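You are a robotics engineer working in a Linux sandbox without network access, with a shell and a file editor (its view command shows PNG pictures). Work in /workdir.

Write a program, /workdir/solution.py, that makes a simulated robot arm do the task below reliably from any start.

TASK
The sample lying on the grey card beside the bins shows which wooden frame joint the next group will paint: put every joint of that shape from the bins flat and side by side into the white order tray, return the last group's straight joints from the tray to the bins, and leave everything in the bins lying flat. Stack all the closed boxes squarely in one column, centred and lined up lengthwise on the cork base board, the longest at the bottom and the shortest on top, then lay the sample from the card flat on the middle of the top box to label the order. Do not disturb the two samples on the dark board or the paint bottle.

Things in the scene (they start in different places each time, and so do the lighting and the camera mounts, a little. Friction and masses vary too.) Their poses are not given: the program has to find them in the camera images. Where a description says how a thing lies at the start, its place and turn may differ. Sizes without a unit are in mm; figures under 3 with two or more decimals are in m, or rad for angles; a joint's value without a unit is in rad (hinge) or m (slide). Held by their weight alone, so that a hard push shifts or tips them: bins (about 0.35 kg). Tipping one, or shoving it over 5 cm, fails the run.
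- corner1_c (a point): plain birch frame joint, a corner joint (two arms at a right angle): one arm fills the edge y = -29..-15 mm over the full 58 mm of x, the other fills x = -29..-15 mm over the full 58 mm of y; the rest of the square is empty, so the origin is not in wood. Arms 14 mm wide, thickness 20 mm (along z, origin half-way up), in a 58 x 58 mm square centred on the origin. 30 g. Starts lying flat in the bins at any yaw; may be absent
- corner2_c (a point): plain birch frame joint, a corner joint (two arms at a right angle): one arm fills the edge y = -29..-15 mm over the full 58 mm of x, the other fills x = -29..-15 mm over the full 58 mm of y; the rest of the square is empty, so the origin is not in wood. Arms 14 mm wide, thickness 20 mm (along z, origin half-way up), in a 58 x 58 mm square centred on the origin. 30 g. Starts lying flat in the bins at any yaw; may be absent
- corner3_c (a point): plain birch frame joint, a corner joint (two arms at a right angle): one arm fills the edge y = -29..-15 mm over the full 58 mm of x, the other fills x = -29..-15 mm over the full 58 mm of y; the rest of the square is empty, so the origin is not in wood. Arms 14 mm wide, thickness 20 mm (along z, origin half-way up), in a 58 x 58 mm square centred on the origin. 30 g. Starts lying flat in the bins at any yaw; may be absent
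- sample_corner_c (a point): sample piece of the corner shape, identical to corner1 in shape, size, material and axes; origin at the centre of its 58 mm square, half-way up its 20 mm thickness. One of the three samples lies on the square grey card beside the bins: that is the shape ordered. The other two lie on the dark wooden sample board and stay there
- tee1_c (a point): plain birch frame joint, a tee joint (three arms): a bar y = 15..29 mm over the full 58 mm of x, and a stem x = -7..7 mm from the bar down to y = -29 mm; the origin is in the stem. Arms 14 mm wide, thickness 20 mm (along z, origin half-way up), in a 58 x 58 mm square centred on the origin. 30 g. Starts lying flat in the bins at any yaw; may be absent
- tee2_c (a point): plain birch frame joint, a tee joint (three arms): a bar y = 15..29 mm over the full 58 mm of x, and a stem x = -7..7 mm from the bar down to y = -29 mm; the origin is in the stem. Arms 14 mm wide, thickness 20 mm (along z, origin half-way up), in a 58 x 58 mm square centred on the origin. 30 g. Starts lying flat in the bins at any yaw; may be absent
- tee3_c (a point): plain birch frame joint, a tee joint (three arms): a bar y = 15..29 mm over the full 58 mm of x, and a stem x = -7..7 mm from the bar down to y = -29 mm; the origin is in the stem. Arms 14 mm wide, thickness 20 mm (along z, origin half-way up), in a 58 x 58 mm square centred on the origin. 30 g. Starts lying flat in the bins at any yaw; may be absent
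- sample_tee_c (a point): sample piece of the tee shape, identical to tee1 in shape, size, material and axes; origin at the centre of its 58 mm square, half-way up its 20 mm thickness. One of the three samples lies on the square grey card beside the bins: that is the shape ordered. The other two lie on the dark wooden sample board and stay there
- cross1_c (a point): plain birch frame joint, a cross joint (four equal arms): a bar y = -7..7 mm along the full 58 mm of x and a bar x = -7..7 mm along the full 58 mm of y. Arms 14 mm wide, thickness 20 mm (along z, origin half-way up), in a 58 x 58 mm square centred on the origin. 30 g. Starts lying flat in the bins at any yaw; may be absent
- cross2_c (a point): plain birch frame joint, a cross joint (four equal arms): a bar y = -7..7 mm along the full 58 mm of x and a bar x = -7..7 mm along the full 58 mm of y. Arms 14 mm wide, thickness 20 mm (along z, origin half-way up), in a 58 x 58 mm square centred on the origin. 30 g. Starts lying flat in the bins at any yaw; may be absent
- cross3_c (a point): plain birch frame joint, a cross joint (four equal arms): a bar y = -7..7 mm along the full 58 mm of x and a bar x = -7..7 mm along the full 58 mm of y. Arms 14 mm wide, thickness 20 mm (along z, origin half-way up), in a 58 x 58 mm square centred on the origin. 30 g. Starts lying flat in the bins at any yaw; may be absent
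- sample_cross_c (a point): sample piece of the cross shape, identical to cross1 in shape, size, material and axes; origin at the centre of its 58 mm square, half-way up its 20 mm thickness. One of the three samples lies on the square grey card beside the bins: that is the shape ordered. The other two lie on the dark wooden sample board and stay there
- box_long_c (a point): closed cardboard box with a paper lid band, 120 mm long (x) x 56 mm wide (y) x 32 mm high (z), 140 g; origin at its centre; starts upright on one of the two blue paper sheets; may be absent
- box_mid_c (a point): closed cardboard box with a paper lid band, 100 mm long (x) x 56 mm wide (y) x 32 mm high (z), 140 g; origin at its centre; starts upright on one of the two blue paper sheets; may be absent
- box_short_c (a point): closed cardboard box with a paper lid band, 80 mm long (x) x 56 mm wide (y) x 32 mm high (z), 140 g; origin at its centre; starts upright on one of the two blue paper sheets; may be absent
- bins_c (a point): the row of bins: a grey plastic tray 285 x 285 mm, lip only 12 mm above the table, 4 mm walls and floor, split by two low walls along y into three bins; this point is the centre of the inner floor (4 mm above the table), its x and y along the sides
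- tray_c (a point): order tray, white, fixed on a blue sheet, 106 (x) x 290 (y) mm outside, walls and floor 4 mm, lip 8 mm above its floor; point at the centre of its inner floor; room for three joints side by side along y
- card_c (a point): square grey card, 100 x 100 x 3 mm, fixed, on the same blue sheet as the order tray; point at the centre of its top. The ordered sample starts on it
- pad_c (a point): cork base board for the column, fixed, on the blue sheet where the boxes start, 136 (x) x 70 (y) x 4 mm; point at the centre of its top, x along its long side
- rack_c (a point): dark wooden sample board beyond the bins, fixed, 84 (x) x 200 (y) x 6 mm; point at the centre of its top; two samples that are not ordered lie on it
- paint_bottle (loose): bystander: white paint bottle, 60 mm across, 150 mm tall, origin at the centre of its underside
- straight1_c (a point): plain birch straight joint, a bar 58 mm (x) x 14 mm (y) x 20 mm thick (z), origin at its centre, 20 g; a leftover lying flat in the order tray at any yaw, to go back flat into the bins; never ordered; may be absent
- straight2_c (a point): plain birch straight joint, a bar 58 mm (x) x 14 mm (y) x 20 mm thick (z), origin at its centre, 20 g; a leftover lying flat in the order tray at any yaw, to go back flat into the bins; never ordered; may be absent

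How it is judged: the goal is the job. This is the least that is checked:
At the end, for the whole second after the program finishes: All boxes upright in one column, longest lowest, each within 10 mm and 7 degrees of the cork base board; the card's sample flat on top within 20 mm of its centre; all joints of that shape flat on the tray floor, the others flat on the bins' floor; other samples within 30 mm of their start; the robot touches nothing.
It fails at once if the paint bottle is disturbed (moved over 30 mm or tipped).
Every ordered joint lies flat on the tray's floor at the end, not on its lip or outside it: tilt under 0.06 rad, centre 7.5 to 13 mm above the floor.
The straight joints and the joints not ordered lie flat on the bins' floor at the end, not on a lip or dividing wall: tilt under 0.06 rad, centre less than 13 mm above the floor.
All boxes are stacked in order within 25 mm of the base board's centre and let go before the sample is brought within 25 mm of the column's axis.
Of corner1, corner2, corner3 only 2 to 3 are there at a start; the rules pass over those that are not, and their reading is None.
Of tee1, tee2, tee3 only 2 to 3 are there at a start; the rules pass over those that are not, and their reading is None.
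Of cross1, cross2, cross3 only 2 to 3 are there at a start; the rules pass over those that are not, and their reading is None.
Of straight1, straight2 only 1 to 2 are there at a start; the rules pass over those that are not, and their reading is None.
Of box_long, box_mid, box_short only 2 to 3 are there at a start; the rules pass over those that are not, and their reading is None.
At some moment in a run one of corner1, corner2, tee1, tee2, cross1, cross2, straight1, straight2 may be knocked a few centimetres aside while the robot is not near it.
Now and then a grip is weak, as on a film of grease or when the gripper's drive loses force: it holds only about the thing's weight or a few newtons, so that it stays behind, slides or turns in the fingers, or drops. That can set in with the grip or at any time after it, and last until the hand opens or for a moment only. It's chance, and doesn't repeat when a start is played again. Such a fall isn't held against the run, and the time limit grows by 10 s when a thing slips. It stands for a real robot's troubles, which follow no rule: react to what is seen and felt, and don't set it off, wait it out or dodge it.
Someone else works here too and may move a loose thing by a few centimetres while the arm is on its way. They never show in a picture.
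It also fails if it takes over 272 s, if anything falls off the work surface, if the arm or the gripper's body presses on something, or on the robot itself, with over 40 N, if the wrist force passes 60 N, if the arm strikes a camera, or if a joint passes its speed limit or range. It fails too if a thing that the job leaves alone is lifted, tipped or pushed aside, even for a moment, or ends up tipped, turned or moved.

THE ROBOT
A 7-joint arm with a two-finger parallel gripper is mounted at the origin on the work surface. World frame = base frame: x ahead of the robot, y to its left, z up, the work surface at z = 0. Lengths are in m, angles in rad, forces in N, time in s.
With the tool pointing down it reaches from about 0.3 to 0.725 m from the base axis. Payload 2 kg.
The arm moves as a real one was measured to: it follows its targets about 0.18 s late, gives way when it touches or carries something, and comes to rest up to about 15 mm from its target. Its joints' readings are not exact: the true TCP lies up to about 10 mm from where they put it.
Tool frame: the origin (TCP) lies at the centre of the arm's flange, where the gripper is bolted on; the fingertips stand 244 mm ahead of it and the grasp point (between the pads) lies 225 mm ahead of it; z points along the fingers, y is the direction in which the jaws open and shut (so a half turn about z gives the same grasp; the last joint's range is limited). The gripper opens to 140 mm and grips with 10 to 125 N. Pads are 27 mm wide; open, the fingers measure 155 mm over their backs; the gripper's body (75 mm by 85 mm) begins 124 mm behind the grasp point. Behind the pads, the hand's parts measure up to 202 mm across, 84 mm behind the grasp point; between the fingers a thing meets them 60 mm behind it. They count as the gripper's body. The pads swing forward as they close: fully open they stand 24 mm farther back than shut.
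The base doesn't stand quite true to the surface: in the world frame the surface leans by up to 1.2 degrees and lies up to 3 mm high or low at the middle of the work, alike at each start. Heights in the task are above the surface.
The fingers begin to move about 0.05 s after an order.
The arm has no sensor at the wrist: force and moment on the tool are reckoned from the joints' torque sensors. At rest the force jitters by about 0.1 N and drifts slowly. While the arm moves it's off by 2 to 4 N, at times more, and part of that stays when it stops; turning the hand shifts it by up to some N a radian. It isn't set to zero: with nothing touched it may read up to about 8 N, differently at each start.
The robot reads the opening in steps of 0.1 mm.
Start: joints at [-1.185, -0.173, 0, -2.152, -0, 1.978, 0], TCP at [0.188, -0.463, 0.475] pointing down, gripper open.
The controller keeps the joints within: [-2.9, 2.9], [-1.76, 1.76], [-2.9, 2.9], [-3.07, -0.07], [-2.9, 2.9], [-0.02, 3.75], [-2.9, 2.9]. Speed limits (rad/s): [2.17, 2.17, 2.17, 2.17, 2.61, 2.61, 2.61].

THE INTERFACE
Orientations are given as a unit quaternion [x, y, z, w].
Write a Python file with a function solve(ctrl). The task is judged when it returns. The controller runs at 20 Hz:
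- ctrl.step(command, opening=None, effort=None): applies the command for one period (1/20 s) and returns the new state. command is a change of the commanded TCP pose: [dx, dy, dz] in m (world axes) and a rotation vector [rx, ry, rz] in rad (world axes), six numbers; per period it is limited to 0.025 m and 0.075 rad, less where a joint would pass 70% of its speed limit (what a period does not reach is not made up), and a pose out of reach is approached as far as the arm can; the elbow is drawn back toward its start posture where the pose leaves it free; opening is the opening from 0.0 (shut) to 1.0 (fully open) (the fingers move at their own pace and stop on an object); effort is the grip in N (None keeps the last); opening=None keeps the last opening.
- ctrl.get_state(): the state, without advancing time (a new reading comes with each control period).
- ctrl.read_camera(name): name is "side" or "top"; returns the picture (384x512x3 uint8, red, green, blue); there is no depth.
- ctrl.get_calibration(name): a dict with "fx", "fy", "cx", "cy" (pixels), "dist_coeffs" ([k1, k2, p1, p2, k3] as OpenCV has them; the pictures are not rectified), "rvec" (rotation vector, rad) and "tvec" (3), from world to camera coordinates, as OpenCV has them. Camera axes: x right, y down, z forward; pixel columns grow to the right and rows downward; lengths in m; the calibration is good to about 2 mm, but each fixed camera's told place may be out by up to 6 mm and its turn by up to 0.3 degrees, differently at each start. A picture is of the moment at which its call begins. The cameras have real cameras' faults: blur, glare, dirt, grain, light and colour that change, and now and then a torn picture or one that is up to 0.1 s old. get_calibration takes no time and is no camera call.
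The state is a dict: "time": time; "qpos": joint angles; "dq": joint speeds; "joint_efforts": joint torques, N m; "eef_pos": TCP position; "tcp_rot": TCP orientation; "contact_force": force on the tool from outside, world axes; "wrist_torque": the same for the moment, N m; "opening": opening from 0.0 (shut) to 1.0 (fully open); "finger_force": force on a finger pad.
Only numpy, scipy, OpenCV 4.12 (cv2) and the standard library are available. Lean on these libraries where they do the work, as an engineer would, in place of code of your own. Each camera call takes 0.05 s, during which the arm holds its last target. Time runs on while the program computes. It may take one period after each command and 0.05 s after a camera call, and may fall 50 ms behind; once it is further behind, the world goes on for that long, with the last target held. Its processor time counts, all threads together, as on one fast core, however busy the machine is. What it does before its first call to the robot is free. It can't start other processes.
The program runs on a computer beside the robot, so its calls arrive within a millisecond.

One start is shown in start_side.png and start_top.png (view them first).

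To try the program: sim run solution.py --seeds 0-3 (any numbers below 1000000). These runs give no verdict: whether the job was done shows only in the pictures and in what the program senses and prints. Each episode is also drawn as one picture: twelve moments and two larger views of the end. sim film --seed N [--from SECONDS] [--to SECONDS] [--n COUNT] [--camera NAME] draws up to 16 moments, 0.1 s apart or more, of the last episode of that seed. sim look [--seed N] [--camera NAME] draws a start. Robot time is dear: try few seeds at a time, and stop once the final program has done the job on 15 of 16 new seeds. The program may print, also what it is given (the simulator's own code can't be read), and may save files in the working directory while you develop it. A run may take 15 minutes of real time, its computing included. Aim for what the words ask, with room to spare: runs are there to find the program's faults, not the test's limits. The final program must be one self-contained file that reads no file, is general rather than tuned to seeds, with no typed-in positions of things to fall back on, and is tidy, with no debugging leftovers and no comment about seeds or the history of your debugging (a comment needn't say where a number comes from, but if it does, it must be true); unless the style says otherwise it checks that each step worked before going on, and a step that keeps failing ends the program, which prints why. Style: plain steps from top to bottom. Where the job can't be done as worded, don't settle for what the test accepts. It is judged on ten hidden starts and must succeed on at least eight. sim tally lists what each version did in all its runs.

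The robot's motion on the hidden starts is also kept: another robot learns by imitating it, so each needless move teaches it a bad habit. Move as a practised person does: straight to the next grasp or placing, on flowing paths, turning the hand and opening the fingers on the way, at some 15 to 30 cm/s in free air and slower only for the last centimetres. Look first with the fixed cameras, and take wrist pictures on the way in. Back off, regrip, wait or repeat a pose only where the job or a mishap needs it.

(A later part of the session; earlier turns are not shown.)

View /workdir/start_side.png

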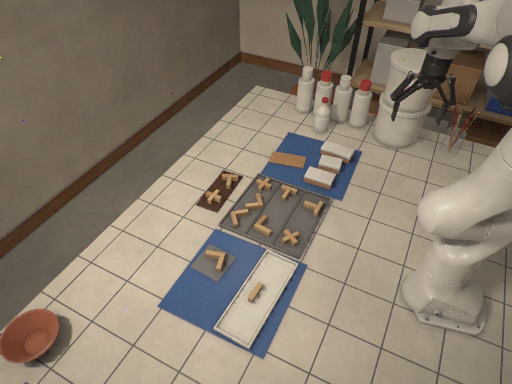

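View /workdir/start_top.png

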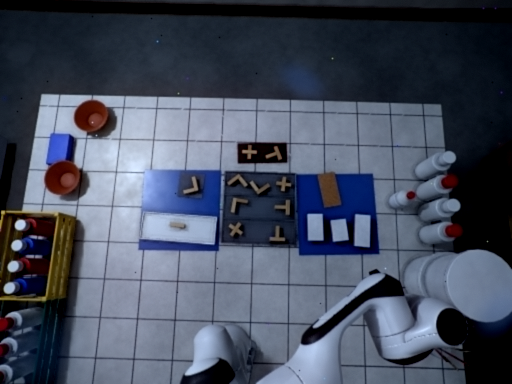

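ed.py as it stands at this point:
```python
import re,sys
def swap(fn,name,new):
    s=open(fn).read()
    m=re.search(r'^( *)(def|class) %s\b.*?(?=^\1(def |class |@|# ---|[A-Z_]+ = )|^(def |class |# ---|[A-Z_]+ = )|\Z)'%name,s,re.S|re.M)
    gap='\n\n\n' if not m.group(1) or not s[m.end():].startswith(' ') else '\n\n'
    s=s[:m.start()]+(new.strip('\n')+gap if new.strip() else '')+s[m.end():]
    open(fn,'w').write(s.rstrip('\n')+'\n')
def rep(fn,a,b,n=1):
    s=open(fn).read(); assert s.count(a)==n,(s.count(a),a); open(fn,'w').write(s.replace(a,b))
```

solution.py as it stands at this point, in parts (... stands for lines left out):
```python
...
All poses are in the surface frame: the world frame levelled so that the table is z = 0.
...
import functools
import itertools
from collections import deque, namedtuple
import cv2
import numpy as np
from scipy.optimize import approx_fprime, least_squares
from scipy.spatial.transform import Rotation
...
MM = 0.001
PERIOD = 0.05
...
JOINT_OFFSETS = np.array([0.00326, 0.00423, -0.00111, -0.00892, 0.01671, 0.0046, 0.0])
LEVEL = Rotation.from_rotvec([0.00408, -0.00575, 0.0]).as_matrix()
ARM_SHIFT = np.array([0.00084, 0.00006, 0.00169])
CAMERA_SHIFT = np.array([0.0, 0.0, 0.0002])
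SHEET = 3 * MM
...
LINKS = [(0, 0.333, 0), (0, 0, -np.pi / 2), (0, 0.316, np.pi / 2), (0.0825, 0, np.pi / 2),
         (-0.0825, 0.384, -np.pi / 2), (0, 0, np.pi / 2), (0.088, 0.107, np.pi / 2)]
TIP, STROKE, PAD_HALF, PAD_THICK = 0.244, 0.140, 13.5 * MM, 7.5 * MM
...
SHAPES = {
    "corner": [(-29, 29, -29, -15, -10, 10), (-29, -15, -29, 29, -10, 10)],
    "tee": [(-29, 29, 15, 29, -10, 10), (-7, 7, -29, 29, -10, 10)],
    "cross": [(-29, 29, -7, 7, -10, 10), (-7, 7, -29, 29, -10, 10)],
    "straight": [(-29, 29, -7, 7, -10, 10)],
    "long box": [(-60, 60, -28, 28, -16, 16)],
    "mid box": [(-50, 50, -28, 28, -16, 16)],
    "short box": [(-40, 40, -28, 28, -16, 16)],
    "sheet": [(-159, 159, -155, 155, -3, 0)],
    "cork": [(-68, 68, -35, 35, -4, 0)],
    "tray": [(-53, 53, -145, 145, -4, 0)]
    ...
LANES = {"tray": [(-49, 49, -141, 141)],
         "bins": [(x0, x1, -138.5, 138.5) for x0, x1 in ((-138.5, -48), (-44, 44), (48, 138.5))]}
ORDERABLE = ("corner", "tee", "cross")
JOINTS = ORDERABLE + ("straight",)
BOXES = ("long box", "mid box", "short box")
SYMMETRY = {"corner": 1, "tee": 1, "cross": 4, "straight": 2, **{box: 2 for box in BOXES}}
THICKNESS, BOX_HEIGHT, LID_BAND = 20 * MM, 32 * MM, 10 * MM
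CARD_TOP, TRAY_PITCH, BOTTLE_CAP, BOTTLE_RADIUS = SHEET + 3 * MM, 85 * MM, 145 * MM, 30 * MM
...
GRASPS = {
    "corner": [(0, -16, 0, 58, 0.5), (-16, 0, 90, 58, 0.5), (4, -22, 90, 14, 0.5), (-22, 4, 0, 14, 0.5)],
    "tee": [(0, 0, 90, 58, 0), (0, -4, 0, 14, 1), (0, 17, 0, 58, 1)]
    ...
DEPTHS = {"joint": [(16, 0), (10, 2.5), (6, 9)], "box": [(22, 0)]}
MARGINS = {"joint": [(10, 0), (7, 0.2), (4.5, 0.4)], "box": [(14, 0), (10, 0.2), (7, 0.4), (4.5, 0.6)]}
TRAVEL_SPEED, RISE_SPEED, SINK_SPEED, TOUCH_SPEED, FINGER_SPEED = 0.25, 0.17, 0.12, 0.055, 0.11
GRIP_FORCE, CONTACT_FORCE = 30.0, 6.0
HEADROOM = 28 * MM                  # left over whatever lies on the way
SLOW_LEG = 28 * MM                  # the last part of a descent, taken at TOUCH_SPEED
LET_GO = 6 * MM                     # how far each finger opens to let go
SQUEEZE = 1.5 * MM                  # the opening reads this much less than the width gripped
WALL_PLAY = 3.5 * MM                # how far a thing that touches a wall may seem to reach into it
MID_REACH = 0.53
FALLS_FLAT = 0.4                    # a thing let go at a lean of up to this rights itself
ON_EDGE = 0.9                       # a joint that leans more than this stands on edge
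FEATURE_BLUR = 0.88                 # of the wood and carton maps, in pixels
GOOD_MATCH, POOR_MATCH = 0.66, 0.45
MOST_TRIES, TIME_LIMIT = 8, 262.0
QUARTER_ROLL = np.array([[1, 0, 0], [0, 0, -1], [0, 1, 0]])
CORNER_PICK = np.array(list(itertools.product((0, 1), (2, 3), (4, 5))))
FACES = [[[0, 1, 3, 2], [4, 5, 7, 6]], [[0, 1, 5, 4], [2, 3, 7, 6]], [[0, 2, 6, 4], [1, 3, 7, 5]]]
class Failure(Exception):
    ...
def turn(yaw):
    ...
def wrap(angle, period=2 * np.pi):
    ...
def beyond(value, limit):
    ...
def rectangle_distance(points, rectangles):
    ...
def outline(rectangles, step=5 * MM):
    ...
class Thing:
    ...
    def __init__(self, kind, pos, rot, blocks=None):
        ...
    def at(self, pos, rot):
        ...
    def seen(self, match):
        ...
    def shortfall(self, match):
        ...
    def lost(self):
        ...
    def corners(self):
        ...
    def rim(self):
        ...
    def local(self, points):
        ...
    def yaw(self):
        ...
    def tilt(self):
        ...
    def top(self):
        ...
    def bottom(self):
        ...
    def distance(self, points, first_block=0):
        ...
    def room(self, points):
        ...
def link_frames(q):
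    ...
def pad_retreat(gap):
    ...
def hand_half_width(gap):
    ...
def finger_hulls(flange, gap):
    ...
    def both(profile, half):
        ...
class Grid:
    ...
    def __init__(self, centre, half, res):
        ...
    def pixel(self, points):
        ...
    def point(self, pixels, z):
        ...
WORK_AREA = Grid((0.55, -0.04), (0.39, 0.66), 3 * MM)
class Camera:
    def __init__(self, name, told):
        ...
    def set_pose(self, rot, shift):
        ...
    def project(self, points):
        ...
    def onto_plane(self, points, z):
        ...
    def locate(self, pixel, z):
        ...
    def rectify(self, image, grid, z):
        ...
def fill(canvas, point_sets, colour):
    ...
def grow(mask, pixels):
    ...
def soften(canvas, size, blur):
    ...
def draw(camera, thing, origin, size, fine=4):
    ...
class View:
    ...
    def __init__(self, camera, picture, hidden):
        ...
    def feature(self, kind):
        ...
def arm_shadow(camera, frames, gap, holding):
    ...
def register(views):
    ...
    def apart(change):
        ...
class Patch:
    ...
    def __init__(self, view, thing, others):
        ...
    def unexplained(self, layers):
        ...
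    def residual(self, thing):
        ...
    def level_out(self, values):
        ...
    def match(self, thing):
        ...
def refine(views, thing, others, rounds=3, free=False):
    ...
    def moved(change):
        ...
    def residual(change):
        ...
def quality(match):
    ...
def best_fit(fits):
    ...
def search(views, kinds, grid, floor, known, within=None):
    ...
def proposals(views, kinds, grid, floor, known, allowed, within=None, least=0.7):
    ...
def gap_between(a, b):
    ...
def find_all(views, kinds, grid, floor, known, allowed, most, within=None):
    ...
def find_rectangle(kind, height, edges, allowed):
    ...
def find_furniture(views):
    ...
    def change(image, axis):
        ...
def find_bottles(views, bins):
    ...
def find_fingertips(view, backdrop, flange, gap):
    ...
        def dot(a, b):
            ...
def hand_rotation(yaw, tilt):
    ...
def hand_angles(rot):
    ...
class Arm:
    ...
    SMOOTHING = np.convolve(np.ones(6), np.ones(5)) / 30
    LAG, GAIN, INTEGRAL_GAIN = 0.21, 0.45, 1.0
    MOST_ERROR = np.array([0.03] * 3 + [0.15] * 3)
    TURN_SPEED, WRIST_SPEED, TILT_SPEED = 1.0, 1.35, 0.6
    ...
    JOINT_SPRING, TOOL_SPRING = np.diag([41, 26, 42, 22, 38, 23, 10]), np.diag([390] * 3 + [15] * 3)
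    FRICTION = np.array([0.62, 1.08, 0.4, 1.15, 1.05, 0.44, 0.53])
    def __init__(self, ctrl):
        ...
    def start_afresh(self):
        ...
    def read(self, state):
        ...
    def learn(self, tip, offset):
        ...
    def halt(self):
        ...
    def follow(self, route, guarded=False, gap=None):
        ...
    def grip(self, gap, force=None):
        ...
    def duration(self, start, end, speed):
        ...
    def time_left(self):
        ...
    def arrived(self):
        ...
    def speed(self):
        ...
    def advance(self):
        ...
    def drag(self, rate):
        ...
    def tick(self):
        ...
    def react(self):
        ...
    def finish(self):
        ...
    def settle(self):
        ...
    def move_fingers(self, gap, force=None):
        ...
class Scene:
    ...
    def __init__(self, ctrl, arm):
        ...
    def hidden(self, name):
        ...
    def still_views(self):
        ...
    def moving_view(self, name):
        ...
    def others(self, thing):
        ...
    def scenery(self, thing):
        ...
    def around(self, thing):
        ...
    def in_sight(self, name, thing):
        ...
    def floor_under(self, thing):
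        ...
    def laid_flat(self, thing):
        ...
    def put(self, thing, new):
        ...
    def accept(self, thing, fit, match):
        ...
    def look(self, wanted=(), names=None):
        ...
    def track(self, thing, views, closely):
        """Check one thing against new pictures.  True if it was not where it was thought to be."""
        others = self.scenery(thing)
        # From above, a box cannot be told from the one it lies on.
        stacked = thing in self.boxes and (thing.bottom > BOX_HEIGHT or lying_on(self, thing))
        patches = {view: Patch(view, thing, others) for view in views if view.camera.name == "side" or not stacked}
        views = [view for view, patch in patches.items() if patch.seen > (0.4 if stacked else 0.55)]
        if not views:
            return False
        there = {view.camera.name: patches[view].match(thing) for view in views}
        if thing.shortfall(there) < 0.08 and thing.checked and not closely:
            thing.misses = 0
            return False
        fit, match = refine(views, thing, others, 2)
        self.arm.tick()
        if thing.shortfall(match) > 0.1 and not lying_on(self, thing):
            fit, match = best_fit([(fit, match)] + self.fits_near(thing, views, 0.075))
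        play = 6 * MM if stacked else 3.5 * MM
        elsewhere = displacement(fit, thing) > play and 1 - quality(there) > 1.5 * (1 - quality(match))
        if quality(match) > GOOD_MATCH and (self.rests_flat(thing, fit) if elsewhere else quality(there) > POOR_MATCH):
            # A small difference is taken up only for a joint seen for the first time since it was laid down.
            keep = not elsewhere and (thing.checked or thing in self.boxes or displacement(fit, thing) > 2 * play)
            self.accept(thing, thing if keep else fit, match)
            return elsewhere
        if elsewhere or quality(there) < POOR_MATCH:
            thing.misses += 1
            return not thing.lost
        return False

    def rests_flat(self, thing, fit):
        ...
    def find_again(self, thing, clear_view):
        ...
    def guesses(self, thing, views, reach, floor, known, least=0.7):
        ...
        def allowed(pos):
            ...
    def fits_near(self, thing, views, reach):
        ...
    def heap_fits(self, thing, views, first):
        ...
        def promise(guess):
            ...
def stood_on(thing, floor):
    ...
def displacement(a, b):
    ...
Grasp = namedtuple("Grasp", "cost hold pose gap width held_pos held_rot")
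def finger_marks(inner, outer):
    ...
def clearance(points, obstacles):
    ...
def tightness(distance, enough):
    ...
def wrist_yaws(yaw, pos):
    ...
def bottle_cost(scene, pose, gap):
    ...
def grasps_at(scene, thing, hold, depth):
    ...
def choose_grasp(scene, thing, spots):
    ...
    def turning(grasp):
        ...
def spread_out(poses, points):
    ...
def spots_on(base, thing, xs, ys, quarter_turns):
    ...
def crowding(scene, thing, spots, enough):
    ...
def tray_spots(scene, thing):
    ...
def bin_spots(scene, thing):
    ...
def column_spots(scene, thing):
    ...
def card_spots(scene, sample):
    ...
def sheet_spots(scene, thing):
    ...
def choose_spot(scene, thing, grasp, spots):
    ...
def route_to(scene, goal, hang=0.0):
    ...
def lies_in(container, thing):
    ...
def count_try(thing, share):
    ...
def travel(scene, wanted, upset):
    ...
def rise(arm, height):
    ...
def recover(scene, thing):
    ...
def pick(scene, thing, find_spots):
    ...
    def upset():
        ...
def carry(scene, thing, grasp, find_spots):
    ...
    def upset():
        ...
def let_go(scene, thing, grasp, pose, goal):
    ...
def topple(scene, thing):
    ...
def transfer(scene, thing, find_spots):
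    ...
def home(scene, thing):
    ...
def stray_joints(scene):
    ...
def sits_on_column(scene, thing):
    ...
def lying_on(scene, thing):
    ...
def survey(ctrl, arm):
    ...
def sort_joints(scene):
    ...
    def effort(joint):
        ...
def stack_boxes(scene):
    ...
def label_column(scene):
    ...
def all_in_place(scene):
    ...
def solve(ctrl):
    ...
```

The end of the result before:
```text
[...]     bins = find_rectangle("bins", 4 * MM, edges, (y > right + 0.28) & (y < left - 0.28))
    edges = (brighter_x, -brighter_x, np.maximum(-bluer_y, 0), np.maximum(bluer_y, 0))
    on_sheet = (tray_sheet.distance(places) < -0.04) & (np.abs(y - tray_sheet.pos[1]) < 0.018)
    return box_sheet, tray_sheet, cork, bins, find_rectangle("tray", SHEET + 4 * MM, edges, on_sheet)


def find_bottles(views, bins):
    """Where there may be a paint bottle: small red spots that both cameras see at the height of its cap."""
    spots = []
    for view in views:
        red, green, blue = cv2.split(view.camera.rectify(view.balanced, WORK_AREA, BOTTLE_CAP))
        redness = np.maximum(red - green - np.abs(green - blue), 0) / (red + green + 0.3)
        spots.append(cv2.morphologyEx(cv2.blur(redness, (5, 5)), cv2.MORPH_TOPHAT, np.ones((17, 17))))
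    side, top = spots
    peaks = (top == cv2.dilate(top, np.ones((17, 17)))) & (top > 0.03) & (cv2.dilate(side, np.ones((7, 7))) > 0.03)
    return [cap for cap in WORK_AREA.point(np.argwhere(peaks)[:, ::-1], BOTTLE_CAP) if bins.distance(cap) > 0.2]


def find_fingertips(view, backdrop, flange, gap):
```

```bash
cd /workdir && export OPENBLAS_NUM_THREADS=1 && cat rp.py; sed -n 1,54p dev.py | cut -c1-260; ls r/*.pkl | tr '\n' ' '
```

```text
import pickle,numpy as np,cv2,sys
import solution as S
from solution import *
np.set_printoptions(precision=2,suppress=True,linewidth=200)
def load(k):
    D=pickle.load(open(f'r/{k}.pkl','rb'));D['cam']={}
    D['pics']=[(n,st,im if im.ndim==3 else cv2.imdecode(im,1),th) for n,st,im,th in D['pics']]
    for n in D['cal']: c=D['cam'][n]=Camera(n,D['cal'][n]);c.set_pose(*D['cams'][n])
    D['T']=[Thing(k,p,r,b) for k,p,r,b in D['things']];return D
def view(D,i,held=False):
    n,st,im,th=D['pics'][i];c=D['cam'][n];fr=link_frames(st['qpos'])
    off=min(D['log'],key=lambda l:abs(l[0]['time']-st['time']))[6];fr[:,:3,3]+=off
    return View(c,im,arm_shadow(c,fr,st['opening']*.14,bool(th and any(t[3] for t in th))))
def at(D,t,n='side'): return min((i for i,p in enumerate(D['pics']) if p[0]==n),key=lambda i:abs(D['pics'][i][1]['time']-t))
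def crop(D,i,P,r=30,z=7,things=None,feat=False):
    v=view(D,i);c=v.camera;u=np.round(c.project(np.array(P))).astype(int);o=u-r
    src=v.rgb*(.75+.25*v.free[...,None]) if not feat else np.dstack([128+400*v.warmth]*3)
    im=cv2.resize(cv2.getRectSubPix(np.uint8(np.clip(src*(1 if feat else 1.25),0,255)),(2*r+1,)*2,(float(u[0]),float(u[1]))),None,fx=z,fy=z,interpolation=cv2.INTER_CUBIC)
    th=D['pics'][i][3]
    for t in (things if things is not None else [Thing(*a[:3]) for a in th or [] if not a[3]]):
        q=(c.project(t.corners())-o+.5)*z-.5;ax=np.abs(t.rot[2]).argmax()
        for b in q: cv2.polylines(im,[np.round(b[FACES[ax][int(t.rot[2,ax]>0)]]).astype(np.int32)],True,(0,255,0))
    cv2.putText(im,'%s %.2f'%(c.name,D['pics'][i][1]['time']),(3,14),0,.5,(255,0,0));return im
def sheet(ims,fn='o.png',n=4):
    ims=list(ims)
    while len(ims)%n: ims.append(ims[0]*0)
    cv2.imwrite(fn,np.vstack([np.hstack(ims[i:i+n]) for i in range(0,len(ims),n)])[...,::-1])
"""Development wrapper: runs solution.py and records what it sensed and believed."""
import os,pickle,time,traceback,json,numpy as np,cv2
S={'__name__':'sol'}
exec(compile(open('solution.py').read(),'solution.py','exec'),S)
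INJ=json.load(open('inject.json')) if os.path.exists('inject.json') else {}
class Rec:
    def __init__(s,c): s.c=c;s.log=[];s.pics=[];s.ev=[];s.open=0
    def get_state(s): return s.c.get_state()
    def get_calibration(s,n): return s.c.get_calibration(n)
    def read_camera(s,n):
        st=s.c.get_state();im=s.c.read_camera(n);sc=G.get('scene')
        s.pics.append((n,st,im,[(t.kind,t.pos,t.rot,t is sc.held) for t in sc.loose] if sc and hasattr(sc,'loose') else None));return im
    def step(s,cmd,o=None,e=None):
        a=G['arm'];d=G.get('drop')
        if d and a.load and np.linalg.norm((a.pos-d[0])[:2])>d[1]*np.linalg.norm((G['goal'][:3]-d[0])[:2]): G['drop']=None;s.open=3;s.w=a.gap+.005;say('  INJECT drop at',mm(a.pos))
        G['maxerr']=max(G.get('maxerr',(0,0)),(np.linalg.norm(np.array([np.interp(a.state['time']-a.LAG,np.array(a.past)[:,0],np.array(a.past)[:,i]) for i in(1,2,3)])-a.pos),a.state['time']/1e3))
        if s.open: s.open-=1;o=s.w/.14
        st=s.c.step(cmd,o,e);s.log.append((st,np.array(cmd),a.lead,None,a.trim,a.pos,a.offset,len(a.route),a.guard));return st
G={}
def hook(owner,name,after):
    f=owner[name] if isinstance(owner,dict) else getattr(owner,name)
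    def g(*a,**k):
        pre=after(None,a,None);r=f(*a,**k);after(r,a,pre or True);return r
    owner.__setitem__(name,g) if isinstance(owner,dict) else setattr(owner,name,g)
def say(*a): G['rec'].ev.append('%6.2f '%G['rec'].get_state()['time']+' '.join(str(x) for x in a))
S['print']=lambda *a:(say('PRINT',*a),print('%.1f'%G['rec'].get_state()['time'],*a))
mm=lambda v:np.round(np.array(v)*1e3,1)
us=lambda t:{k:round(float(v),2) for k,v in t.usual.items()}
def h_arm(r,a,pre): G['arm']=a[0]
def h_scene(r,a,pre): G['scene']=a[0]
def h_track(r,a,pre):
    t=a[1]
    if not pre: return (t.at(t.pos,t.rot),t.checked,t.misses)
    if r or not pre[1] and t.checked or t.misses>pre[2]: say('  track',t.kind,mm(t.pos),'d',mm(t.pos-pre[0].pos),'dyaw %.1f'%np.degrees(S['wrap'](t.yaw-pre[0].yaw)),'miss',t.misses,'first' if not pre[1] else '',[v.camera.name for v in a[2]],us(t))
def h_pick(r,a,pre):
    if not pre: say('pick',a[1].kind,mm(a[1].pos),'tilt %.2f'%a[1].tilt)
    elif r: say('  got w',mm(G['arm'].gap),'gap',mm(r.gap),'cost %.1f'%r.cost,'err',mm(G['arm'].pos-r.pose[:3]),'yaw %.2f %.2f'%tuple(r.pose[3:]),'off',mm(G['arm'].offset[:2]),len(G['arm'].sightings),'bump' if G['arm'].bumped else '')
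def h_fing(r,a,pre):
    if not pre and a[1]>0 and 'goal' in G: say('  open at',mm(a[0].pos),'err',mm(a[0].pos-G['goal'][:3]),'bump' if a[0].bumped else '')
def h_rec(r,a,pre):
    say('recover' if not pre else '  recovered',a[1].kind,mm(a[1].pos),'tilt %.2f'%a[1].tilt,us(a[1]))
def h_again(r,a,pre):
    if pre: say('  find_again',r)
def h_spot(r,a,pre):
    if pre: G['goal']=r[0]
def h_place(r,a,pre):
    if not pre:
        G['drop']=None
        if a[1].tries<1.5 and G['rng'].random()<INJ.get('sample' if a[1] is a[0].sample else 'box' if 'box' in a[1].kind else 'joint',0): G['drop']=(G['arm'].pos,G['rng'].uniform(*INJ.get('range',(.03,.97))))
hook(S['Arm'],'__init__',h_arm);hook(S['Scene'],'__init__',h_scene);hook(S['Scene'],'track',h_track);hook(S,'pick',h_pick);hook(S['Arm'],'move_fingers',h_fing);hook(S,'recover',h_rec)
hook(S['Scene'],'find_again',h_again);hook(S,'choose_spot',h_spot);hook(S,'carry',h_place)
if INJ.get('extra'): exec(open(INJ['extra']).read())
def solve(ctrl):
    rec=G['rec']=Rec(ctrl);cal={n:ctrl.get_calibration(n) for n in('side','top')}
r/82751.pkl r/s10.pkl r/s11.pkl r/s12.pkl r/s13.pkl r/s14.pkl r/s15.pkl r/s16.pkl r/s17.pkl r/s18.pkl r/s19.pkl r/s2.pkl r/s20.pkl r/s21.pkl r/s22.pkl r/s23.pkl r/s24.pkl r/s25.pkl r/s26.pkl r/s27.pkl r/s3.pkl r/s36.pkl r/s39.pkl r/s4.pkl r/s5.pkl r/s58.pkl r/s59.pkl r/s6.pkl r/s7.pkl r/s76.pkl r/s8.pkl r/s9.pkl
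```

```bash
cd /workdir && export OPENBLAS_NUM_THREADS=1 && cat > c10.py <<'E'
from rp import *
D=load('s39');ims=[]
for t in (32.4,37.3,37.5,43.7,53.4):
    i=at(D,t);P=(.584,-.362,.04);ims+=[crop(D,i,P,30,6)]
    v=view(D,i);f=v.carton;u=np.round(v.camera.project(np.array(P)));g=cv2.getRectSubPix(np.float32(f),(61,61),tuple(map(float,u)))
    ims+=[cv2.resize(np.uint8(np.clip(128+600*np.dstack([g]*3),0,255)),None,fx=6,fy=6,interpolation=0)]
sheet(ims,n=4)
# all stacked views in all runs
import glob
for fn in sorted(glob.glob('r/s*.pkl')):
    k=fn[2:-4]
    if k not in('s5','s20','s21','s22','s23','s36','s39','s58','s59','s76','s6','s7','s8','s9','s10'): continue
    D=load(k);fixed=[t for t in D['T'] if t.kind in('flat','sheet','cork')]
    for t in fixed:
        if t.kind=='flat': t.kind='sheet'
    for i,(n,st,im,th) in enumerate(D['pics']):
        if n!='side' or not th: continue
        T=[Thing(*a[:3]) for a in th if not a[3]];B=[t for t in T if t.kind in BOXES];cork=[t for t in fixed if t.kind=='cork'][0]
        B=[b for b in B if np.linalg.norm((b.pos-cork.pos)[:2])<.02]
        if len(B)<2: continue
        v=view(D,i)
        for b in B:
            if not any(o.pos[2]>b.pos[2]+.01 for o in B): continue
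            oth=fixed+[t for t in T if t is not b];p=Patch(v,b,oth)
            if p.seen<=.4: continue
            f,m=refine([v],b,oth,2)
            print(k,'%.1f'%st['time'],b.kind,'seen %.2f there %.2f fit %.2f disp %.1f'%(p.seen,p.match(b),quality(m),displacement(f,b)*1e3))
E
python3 c10.py | sort -k11 -n | awk '{a[NR]=$0} END{print NR; for(i=1;i<=NR;i++) if(i>NR-22||i%12==0) print a[i]}'
```

View /workdir/o.png

```text
13
s21 45.5 mid box seen 0.42 there 0.67 fit 0.78 disp 3.2
s21 55.4 mid box seen 0.42 there 0.71 fit 0.77 disp 2.0
s39 37.2 mid box seen 0.42 there 0.63 fit 0.76 disp 8.5
s39 37.5 mid box seen 0.50 there 0.78 fit 0.78 disp 1.0
s39 38.3 mid box seen 0.45 there 0.77 fit 0.80 disp 3.4
s39 38.9 mid box seen 0.51 there 0.71 fit 0.71 disp 0.1
s39 53.2 mid box seen 0.42 there 0.53 fit 0.68 disp 9.8
s39 62.3 mid box seen 0.42 there 0.56 fit 0.70 disp 10.7
s7 43.5 mid box seen 0.43 there 0.81 fit 0.82 disp 1.5
s7 43.7 mid box seen 0.41 there 0.84 fit 0.86 disp 1.2
s7 49.2 mid box seen 0.41 there 0.89 fit 0.91 disp 1.8
s7 52.5 mid box seen 0.41 there 0.82 fit 0.84 disp 1.0
s7 52.8 mid box seen 0.41 there 0.82 fit 0.84 disp 1.0
```

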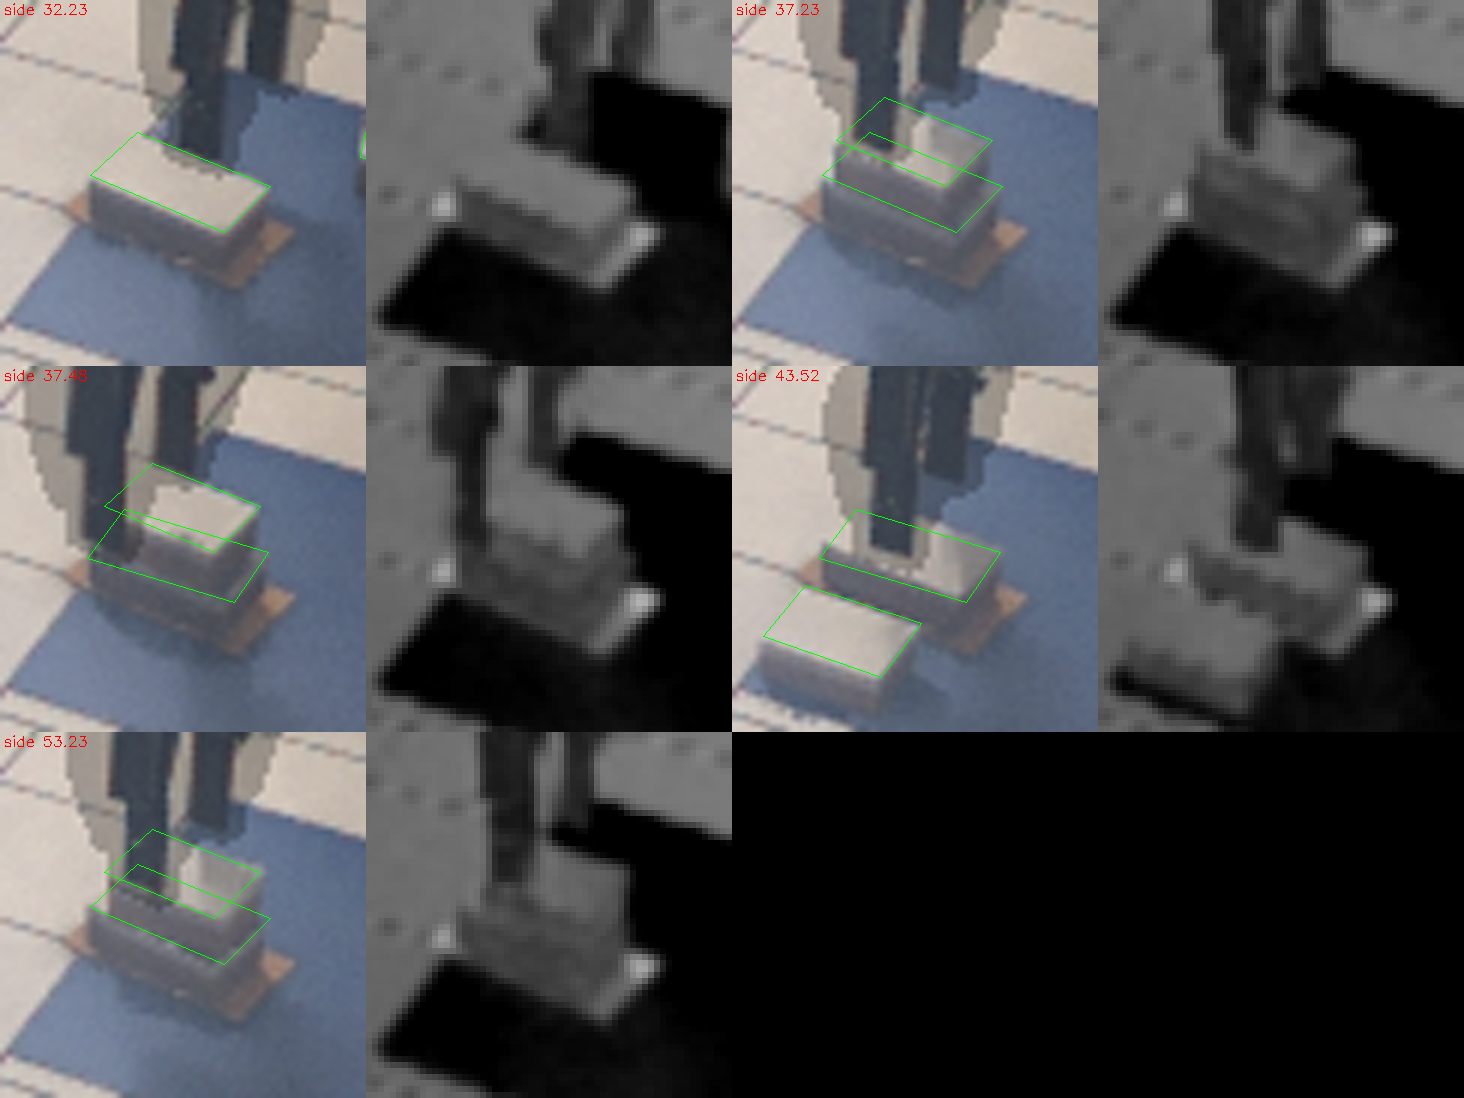

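```bash
cd /workdir && export OPENBLAS_NUM_THREADS=1 && cat > e25.py <<'E'
from ed import *
F='solution.py'
rep(F,'''        others = self.scenery(thing)
        # From above, a box cannot be told from the one it lies on.
        stacked = thing in self.boxes and (thing.bottom > BOX_HEIGHT or lying_on(self, thing))
''','''        others, above = self.scenery(thing), lying_on(self, thing)
        # Too little shows of a thing under a box; and from above, a box cannot be told from the one it lies on.
        if any(other in self.boxes for other in above):
            return False
        stacked = thing in self.boxes and (thing.bottom > BOX_HEIGHT or above)
''')
rep(F,"if thing.shortfall(match) > 0.1 and not lying_on(self, thing):","if thing.shortfall(match) > 0.1 and not above:")
E
python3 e25.py; awk 'length>120' solution.py; cp solution.py sol_v7.py; sim run solution.py --seeds 1000-1003
```

```text
seed 1000: ran (55.09 s, 1.14 s of it while the program computed)
  peaks (forces smoothed over 0.04 s; joint_speed as a share of its limit): {'wrist_N': 7.73, 'joint_speed': 0.56}
  printed:
    ordered: corner
    done: everything is in its place
seed 1001: ran (64.9 s, 1.2 s of it while the program computed)
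  peaks (forces smoothed over 0.04 s; joint_speed as a share of its limit): {'wrist_N': 7.29, 'joint_speed': 0.51}; upsets: ['tee2 knocked at 56.6 s']
  printed:
    ordered: cross
    the cross slipped out of the fingers
    done: everything is in its place
seed 1002: ran (60.22 s, 1.17 s of it while the program computed)
  peaks (forces smoothed over 0.04 s; joint_speed as a share of its limit): {'wrist_N': 7.25, 'joint_speed': 0.55}; upsets: ['corner1 knocked at 48.4 s']
  printed:
    ordered: corner
    the mid box slipped out of the fingers
    done: everything is in its place
seed 1003: ran (50.41 s, 1.16 s of it while the program computed)
  peaks (forces smoothed over 0.04 s; joint_speed as a share of its limit): {'wrist_N': 6.85, 'joint_speed': 0.53}; upsets: ['cross1 knocked at 11.7 s']
  printed:
    ordered: corner
    done: everything is in its place
seed 1000 drawn, picture: /workdir/pics/film_232_1000.png
seed 1001 drawn, picture: /workdir/pics/film_232_1001.png
seed 1002 drawn, picture: /workdir/pics/film_232_1002.png
seed 1003 drawn, picture: /workdir/pics/film_232_1003.png
4 run
```

View /workdir/pics/film_232_1000.png

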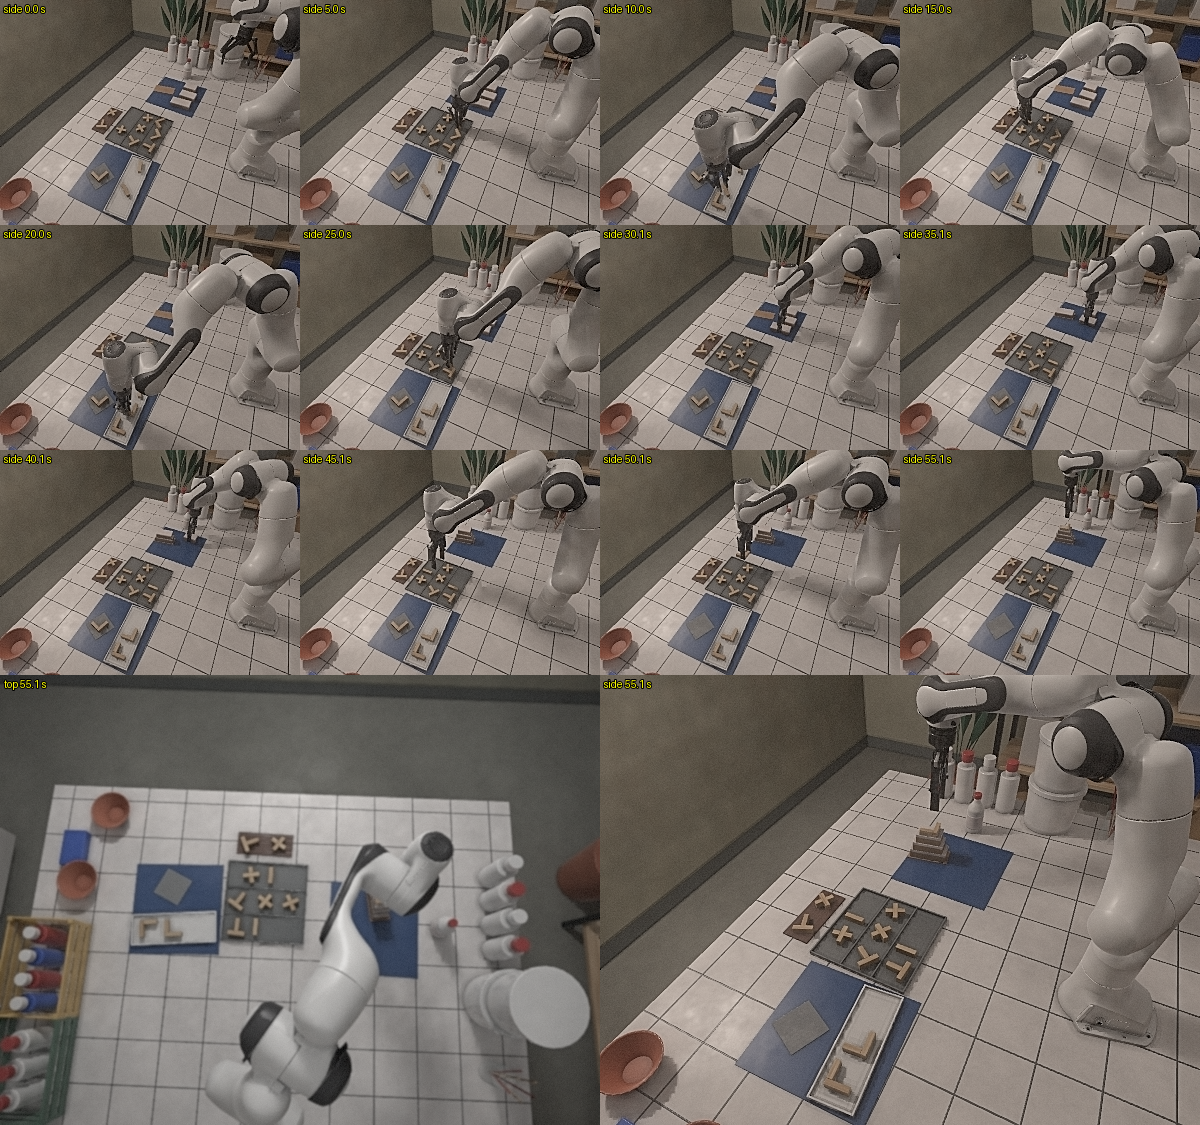

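```bash
cd /workdir && cat > ends.py <<'E'
import cv2,glob,sys,numpy as np
rows=[]
for s in sys.argv[1:]:
    im=cv2.imread(sorted(glob.glob(f'pics/film_*_{s}.png'))[-1])[675:]
    top=cv2.resize(im[120:330,90:480],None,fx=2.4,fy=2.4,interpolation=cv2.INTER_CUBIC)
    side=cv2.resize(im[105:450,690:1050],None,fx=2.4,fy=2.4,interpolation=cv2.INTER_CUBIC)
    top=np.vstack([top,np.zeros((side.shape[0]-top.shape[0],top.shape[1],3),np.uint8)])
    r=np.hstack([np.uint8(np.clip(x*(225/np.percentile(x,97)),0,255)) for x in(top,side)]);cv2.putText(r,s,(10,560),0,1.2,(0,0,255),2);rows.append(r)
cv2.imwrite('o.png',np.vstack(rows[:2]));cv2.imwrite('o1.png',np.vstack(rows[2:] or rows))
E
python3 ends.py 1000 1001 1002 1003
```

View /workdir/o.png

View /workdir/o1.png

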